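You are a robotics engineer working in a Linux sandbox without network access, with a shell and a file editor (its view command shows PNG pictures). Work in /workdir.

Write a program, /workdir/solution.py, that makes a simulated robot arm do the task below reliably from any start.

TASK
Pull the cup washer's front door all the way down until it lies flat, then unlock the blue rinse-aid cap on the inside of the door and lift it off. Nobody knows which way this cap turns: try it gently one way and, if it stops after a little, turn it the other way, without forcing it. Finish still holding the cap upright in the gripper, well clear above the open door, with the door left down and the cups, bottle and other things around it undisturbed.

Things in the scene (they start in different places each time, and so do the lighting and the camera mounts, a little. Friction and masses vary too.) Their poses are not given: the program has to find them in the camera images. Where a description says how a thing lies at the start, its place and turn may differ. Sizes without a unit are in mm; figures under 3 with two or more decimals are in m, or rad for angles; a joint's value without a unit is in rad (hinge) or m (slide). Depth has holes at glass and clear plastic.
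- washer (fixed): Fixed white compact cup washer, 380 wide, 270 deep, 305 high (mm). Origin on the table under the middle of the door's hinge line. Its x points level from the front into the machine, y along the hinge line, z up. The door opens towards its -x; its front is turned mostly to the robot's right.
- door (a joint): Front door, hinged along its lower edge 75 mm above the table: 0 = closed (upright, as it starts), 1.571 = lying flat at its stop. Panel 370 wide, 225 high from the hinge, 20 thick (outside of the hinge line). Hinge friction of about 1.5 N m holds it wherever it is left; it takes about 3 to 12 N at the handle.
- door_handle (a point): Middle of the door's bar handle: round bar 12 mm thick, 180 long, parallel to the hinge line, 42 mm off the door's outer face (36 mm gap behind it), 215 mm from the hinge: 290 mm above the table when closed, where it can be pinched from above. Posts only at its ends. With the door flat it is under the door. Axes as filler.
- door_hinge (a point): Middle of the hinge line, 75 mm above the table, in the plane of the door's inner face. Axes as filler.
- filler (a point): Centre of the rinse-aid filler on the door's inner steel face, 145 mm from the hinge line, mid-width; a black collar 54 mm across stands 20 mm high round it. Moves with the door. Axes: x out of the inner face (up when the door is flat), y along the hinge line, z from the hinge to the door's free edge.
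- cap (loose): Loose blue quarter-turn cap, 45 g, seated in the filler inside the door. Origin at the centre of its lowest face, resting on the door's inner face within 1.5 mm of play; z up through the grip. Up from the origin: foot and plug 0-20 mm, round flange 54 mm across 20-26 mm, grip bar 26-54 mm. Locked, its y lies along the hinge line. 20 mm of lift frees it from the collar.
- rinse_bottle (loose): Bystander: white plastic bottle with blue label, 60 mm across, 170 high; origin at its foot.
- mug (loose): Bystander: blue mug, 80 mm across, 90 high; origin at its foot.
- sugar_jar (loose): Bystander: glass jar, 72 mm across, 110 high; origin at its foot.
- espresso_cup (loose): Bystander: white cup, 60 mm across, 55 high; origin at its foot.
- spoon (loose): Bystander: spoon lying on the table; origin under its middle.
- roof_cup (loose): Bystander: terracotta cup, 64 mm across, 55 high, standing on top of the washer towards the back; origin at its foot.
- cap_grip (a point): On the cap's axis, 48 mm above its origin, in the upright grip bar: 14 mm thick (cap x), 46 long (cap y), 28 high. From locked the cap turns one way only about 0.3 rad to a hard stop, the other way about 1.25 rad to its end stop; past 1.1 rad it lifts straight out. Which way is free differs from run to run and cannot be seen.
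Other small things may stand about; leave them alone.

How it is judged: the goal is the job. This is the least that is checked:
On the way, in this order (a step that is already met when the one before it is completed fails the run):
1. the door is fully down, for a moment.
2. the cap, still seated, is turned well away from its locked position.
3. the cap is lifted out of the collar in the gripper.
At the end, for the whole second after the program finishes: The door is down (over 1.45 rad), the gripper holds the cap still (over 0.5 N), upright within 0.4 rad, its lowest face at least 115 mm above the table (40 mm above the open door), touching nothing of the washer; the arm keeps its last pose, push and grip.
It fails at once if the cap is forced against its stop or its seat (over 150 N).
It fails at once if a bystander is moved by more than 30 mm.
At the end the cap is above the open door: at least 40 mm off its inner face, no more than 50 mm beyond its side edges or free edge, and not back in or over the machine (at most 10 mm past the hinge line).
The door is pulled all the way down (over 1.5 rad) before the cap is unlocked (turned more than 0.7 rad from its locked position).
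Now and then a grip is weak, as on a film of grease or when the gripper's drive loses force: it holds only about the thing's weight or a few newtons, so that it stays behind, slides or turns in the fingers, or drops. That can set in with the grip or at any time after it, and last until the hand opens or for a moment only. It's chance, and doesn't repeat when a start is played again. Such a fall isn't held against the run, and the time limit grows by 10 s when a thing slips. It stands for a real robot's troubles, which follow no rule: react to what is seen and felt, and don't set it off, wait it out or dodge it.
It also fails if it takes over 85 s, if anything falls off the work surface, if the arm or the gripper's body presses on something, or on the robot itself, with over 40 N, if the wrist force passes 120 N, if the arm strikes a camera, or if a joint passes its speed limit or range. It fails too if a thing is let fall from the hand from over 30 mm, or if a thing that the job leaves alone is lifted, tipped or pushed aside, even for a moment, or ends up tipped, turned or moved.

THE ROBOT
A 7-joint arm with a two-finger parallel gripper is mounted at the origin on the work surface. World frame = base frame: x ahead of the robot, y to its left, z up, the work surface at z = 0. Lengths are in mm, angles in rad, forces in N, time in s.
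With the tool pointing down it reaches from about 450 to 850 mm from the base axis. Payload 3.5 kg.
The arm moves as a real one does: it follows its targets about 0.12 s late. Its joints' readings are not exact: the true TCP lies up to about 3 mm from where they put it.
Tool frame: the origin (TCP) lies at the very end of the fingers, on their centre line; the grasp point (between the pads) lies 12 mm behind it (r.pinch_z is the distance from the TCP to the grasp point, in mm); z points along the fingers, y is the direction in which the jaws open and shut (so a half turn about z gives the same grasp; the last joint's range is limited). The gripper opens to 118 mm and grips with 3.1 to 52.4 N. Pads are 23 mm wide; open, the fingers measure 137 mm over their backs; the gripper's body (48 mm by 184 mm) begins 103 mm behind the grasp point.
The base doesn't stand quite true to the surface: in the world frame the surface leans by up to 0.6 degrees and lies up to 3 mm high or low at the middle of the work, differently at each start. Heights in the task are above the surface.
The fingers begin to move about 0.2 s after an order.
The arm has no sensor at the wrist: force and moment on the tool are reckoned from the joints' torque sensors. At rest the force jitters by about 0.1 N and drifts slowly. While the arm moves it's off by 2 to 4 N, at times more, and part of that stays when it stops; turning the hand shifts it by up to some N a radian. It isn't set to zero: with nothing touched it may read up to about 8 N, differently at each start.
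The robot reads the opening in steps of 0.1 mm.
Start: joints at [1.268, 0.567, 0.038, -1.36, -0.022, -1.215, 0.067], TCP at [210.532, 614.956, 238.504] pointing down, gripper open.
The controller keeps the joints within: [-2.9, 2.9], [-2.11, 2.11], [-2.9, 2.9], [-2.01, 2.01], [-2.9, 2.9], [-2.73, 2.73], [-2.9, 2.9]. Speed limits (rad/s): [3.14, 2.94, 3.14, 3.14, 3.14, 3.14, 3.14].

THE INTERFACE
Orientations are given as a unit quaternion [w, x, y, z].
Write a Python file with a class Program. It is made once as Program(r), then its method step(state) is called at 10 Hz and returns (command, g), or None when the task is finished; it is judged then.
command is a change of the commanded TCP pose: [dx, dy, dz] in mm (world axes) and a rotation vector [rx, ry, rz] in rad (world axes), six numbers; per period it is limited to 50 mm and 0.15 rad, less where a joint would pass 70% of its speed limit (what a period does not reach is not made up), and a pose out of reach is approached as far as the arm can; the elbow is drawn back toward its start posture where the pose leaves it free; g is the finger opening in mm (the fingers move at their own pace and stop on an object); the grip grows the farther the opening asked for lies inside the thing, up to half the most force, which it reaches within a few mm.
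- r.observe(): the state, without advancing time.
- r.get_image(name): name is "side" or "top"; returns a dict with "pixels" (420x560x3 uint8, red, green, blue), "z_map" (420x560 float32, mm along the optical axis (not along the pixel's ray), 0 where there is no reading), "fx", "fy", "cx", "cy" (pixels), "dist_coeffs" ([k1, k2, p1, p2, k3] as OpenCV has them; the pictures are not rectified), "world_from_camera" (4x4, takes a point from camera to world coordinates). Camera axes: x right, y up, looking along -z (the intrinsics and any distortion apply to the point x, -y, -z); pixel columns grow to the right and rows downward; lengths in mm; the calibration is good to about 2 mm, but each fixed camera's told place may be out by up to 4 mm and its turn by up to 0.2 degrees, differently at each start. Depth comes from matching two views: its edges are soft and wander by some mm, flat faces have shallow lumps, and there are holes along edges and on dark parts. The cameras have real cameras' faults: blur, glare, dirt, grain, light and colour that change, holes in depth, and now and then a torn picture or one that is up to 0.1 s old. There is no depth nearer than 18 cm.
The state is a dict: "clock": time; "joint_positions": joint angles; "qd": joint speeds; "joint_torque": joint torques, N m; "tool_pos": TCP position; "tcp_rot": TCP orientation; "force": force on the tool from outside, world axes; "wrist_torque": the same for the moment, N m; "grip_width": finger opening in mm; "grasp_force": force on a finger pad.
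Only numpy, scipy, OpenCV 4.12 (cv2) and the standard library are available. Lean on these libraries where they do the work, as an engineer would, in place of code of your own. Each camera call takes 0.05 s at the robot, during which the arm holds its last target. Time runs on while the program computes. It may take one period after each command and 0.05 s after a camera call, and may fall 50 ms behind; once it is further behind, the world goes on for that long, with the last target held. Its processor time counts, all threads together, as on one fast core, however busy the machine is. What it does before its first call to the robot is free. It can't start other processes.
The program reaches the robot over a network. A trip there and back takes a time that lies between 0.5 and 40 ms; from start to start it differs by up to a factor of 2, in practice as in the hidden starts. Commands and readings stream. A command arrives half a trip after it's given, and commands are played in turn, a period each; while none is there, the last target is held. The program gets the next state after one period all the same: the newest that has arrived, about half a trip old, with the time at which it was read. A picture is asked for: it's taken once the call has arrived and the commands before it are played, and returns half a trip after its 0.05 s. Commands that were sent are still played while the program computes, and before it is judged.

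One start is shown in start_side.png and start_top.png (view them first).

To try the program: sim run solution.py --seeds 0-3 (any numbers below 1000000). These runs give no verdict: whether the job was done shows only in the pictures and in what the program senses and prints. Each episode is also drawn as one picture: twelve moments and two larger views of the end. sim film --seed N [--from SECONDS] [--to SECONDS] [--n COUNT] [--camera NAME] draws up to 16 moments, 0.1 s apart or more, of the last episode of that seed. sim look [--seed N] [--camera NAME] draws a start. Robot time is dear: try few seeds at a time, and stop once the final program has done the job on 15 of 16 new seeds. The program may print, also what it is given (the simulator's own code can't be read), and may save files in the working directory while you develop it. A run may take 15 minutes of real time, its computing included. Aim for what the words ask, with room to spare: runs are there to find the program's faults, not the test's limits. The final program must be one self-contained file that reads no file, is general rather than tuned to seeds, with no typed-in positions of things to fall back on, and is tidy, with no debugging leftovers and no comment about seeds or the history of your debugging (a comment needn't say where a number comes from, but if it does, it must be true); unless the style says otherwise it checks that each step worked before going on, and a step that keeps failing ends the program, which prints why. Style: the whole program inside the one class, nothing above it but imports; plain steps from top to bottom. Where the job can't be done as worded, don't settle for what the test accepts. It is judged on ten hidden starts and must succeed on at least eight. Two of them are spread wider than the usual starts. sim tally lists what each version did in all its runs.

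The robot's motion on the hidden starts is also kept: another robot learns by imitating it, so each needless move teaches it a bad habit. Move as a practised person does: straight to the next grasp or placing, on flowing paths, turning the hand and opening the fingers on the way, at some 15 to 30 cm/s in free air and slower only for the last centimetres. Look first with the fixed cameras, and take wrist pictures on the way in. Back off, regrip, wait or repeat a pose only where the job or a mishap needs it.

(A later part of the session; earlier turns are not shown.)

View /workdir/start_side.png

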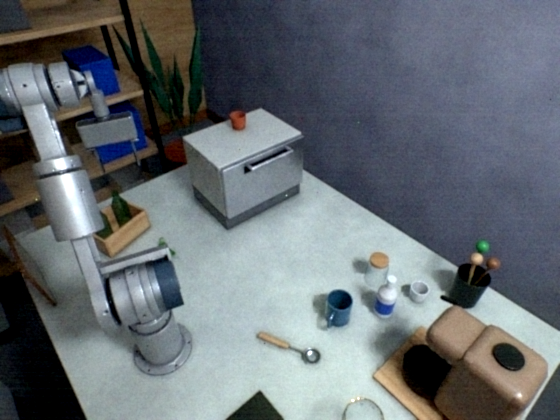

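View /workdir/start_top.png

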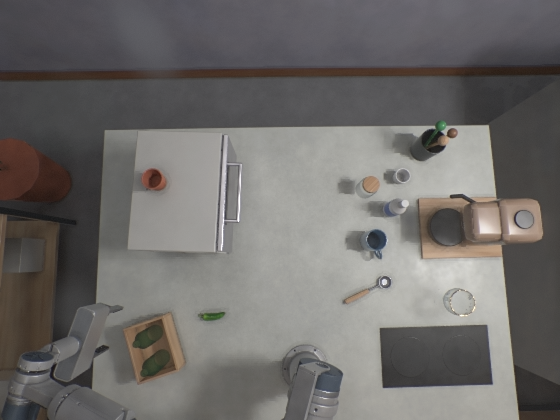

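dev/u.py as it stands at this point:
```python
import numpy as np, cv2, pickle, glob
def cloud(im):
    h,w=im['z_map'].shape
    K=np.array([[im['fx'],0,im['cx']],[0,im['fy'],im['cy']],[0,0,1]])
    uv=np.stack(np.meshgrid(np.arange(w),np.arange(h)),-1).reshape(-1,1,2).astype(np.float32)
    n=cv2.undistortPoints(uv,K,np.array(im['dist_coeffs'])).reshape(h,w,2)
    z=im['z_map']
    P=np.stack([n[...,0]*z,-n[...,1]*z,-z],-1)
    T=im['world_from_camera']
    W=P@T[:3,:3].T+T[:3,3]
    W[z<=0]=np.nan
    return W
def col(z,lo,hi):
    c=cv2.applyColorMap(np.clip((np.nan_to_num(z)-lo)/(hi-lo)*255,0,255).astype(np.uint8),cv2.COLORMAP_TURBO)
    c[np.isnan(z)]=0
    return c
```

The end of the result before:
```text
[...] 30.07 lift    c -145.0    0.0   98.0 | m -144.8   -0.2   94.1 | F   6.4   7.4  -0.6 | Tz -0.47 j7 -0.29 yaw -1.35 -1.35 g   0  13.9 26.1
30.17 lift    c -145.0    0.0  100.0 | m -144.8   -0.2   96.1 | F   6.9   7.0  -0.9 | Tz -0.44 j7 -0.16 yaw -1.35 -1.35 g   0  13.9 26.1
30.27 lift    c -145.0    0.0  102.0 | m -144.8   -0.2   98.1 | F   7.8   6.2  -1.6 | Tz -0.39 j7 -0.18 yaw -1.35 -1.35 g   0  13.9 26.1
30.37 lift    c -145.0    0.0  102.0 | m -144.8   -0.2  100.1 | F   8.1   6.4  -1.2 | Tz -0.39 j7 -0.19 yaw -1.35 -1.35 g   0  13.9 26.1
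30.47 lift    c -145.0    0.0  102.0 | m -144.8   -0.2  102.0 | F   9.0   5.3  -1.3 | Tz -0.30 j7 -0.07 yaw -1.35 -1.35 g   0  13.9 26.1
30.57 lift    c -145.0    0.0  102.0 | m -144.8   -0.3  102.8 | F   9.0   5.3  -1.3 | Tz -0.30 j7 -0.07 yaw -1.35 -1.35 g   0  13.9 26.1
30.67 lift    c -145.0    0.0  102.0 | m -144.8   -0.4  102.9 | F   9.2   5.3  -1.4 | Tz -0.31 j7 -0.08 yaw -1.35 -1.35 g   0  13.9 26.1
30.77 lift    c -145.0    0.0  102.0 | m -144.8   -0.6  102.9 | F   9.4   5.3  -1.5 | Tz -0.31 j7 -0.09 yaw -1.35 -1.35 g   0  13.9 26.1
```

View /workdir/pics/film_7_1.png

```bash
cd /workdir/dev; cat > v3.py <<'E'
from u import *
import sys
log,H,W,ims=pickle.load(open(sys.argv[1],'rb'))
def proj(im,P):
    T=im['world_from_camera']; c=(P-T[:3,3])@T[:3,:3]*[1,-1,-1]
    K=np.array([[im['fx'],0,im['cx']],[0,im['fy'],im['cy']],[0,0,1]])
    return cv2.projectPoints(c.reshape(-1,3),np.zeros(3),np.zeros(3),K,np.array(im['dist_coeffs']))[0].reshape(P.shape[:-1]+(2,))
cols=[]
for st,t,s in ims:
    c=[]
    for im in(t,s):
        u,v=proj(im,H+W@[-130,0,90]).astype(int)
        sl=np.s_[v-60:v+60,u-55:u+55]
        c+=[im['pixels'][sl][...,::-1],col(cloud(im)[sl][...,2]-H[2],-80,200)]
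    cols.append(cv2.resize(np.vstack(c),None,fx=2.4,fy=2.4,interpolation=cv2.INTER_CUBIC))
cv2.imwrite('../pics/a.png',np.hstack(cols))
E
python3 v3.py ../data/exp1.pkl
```

View /workdir/pics/a.png

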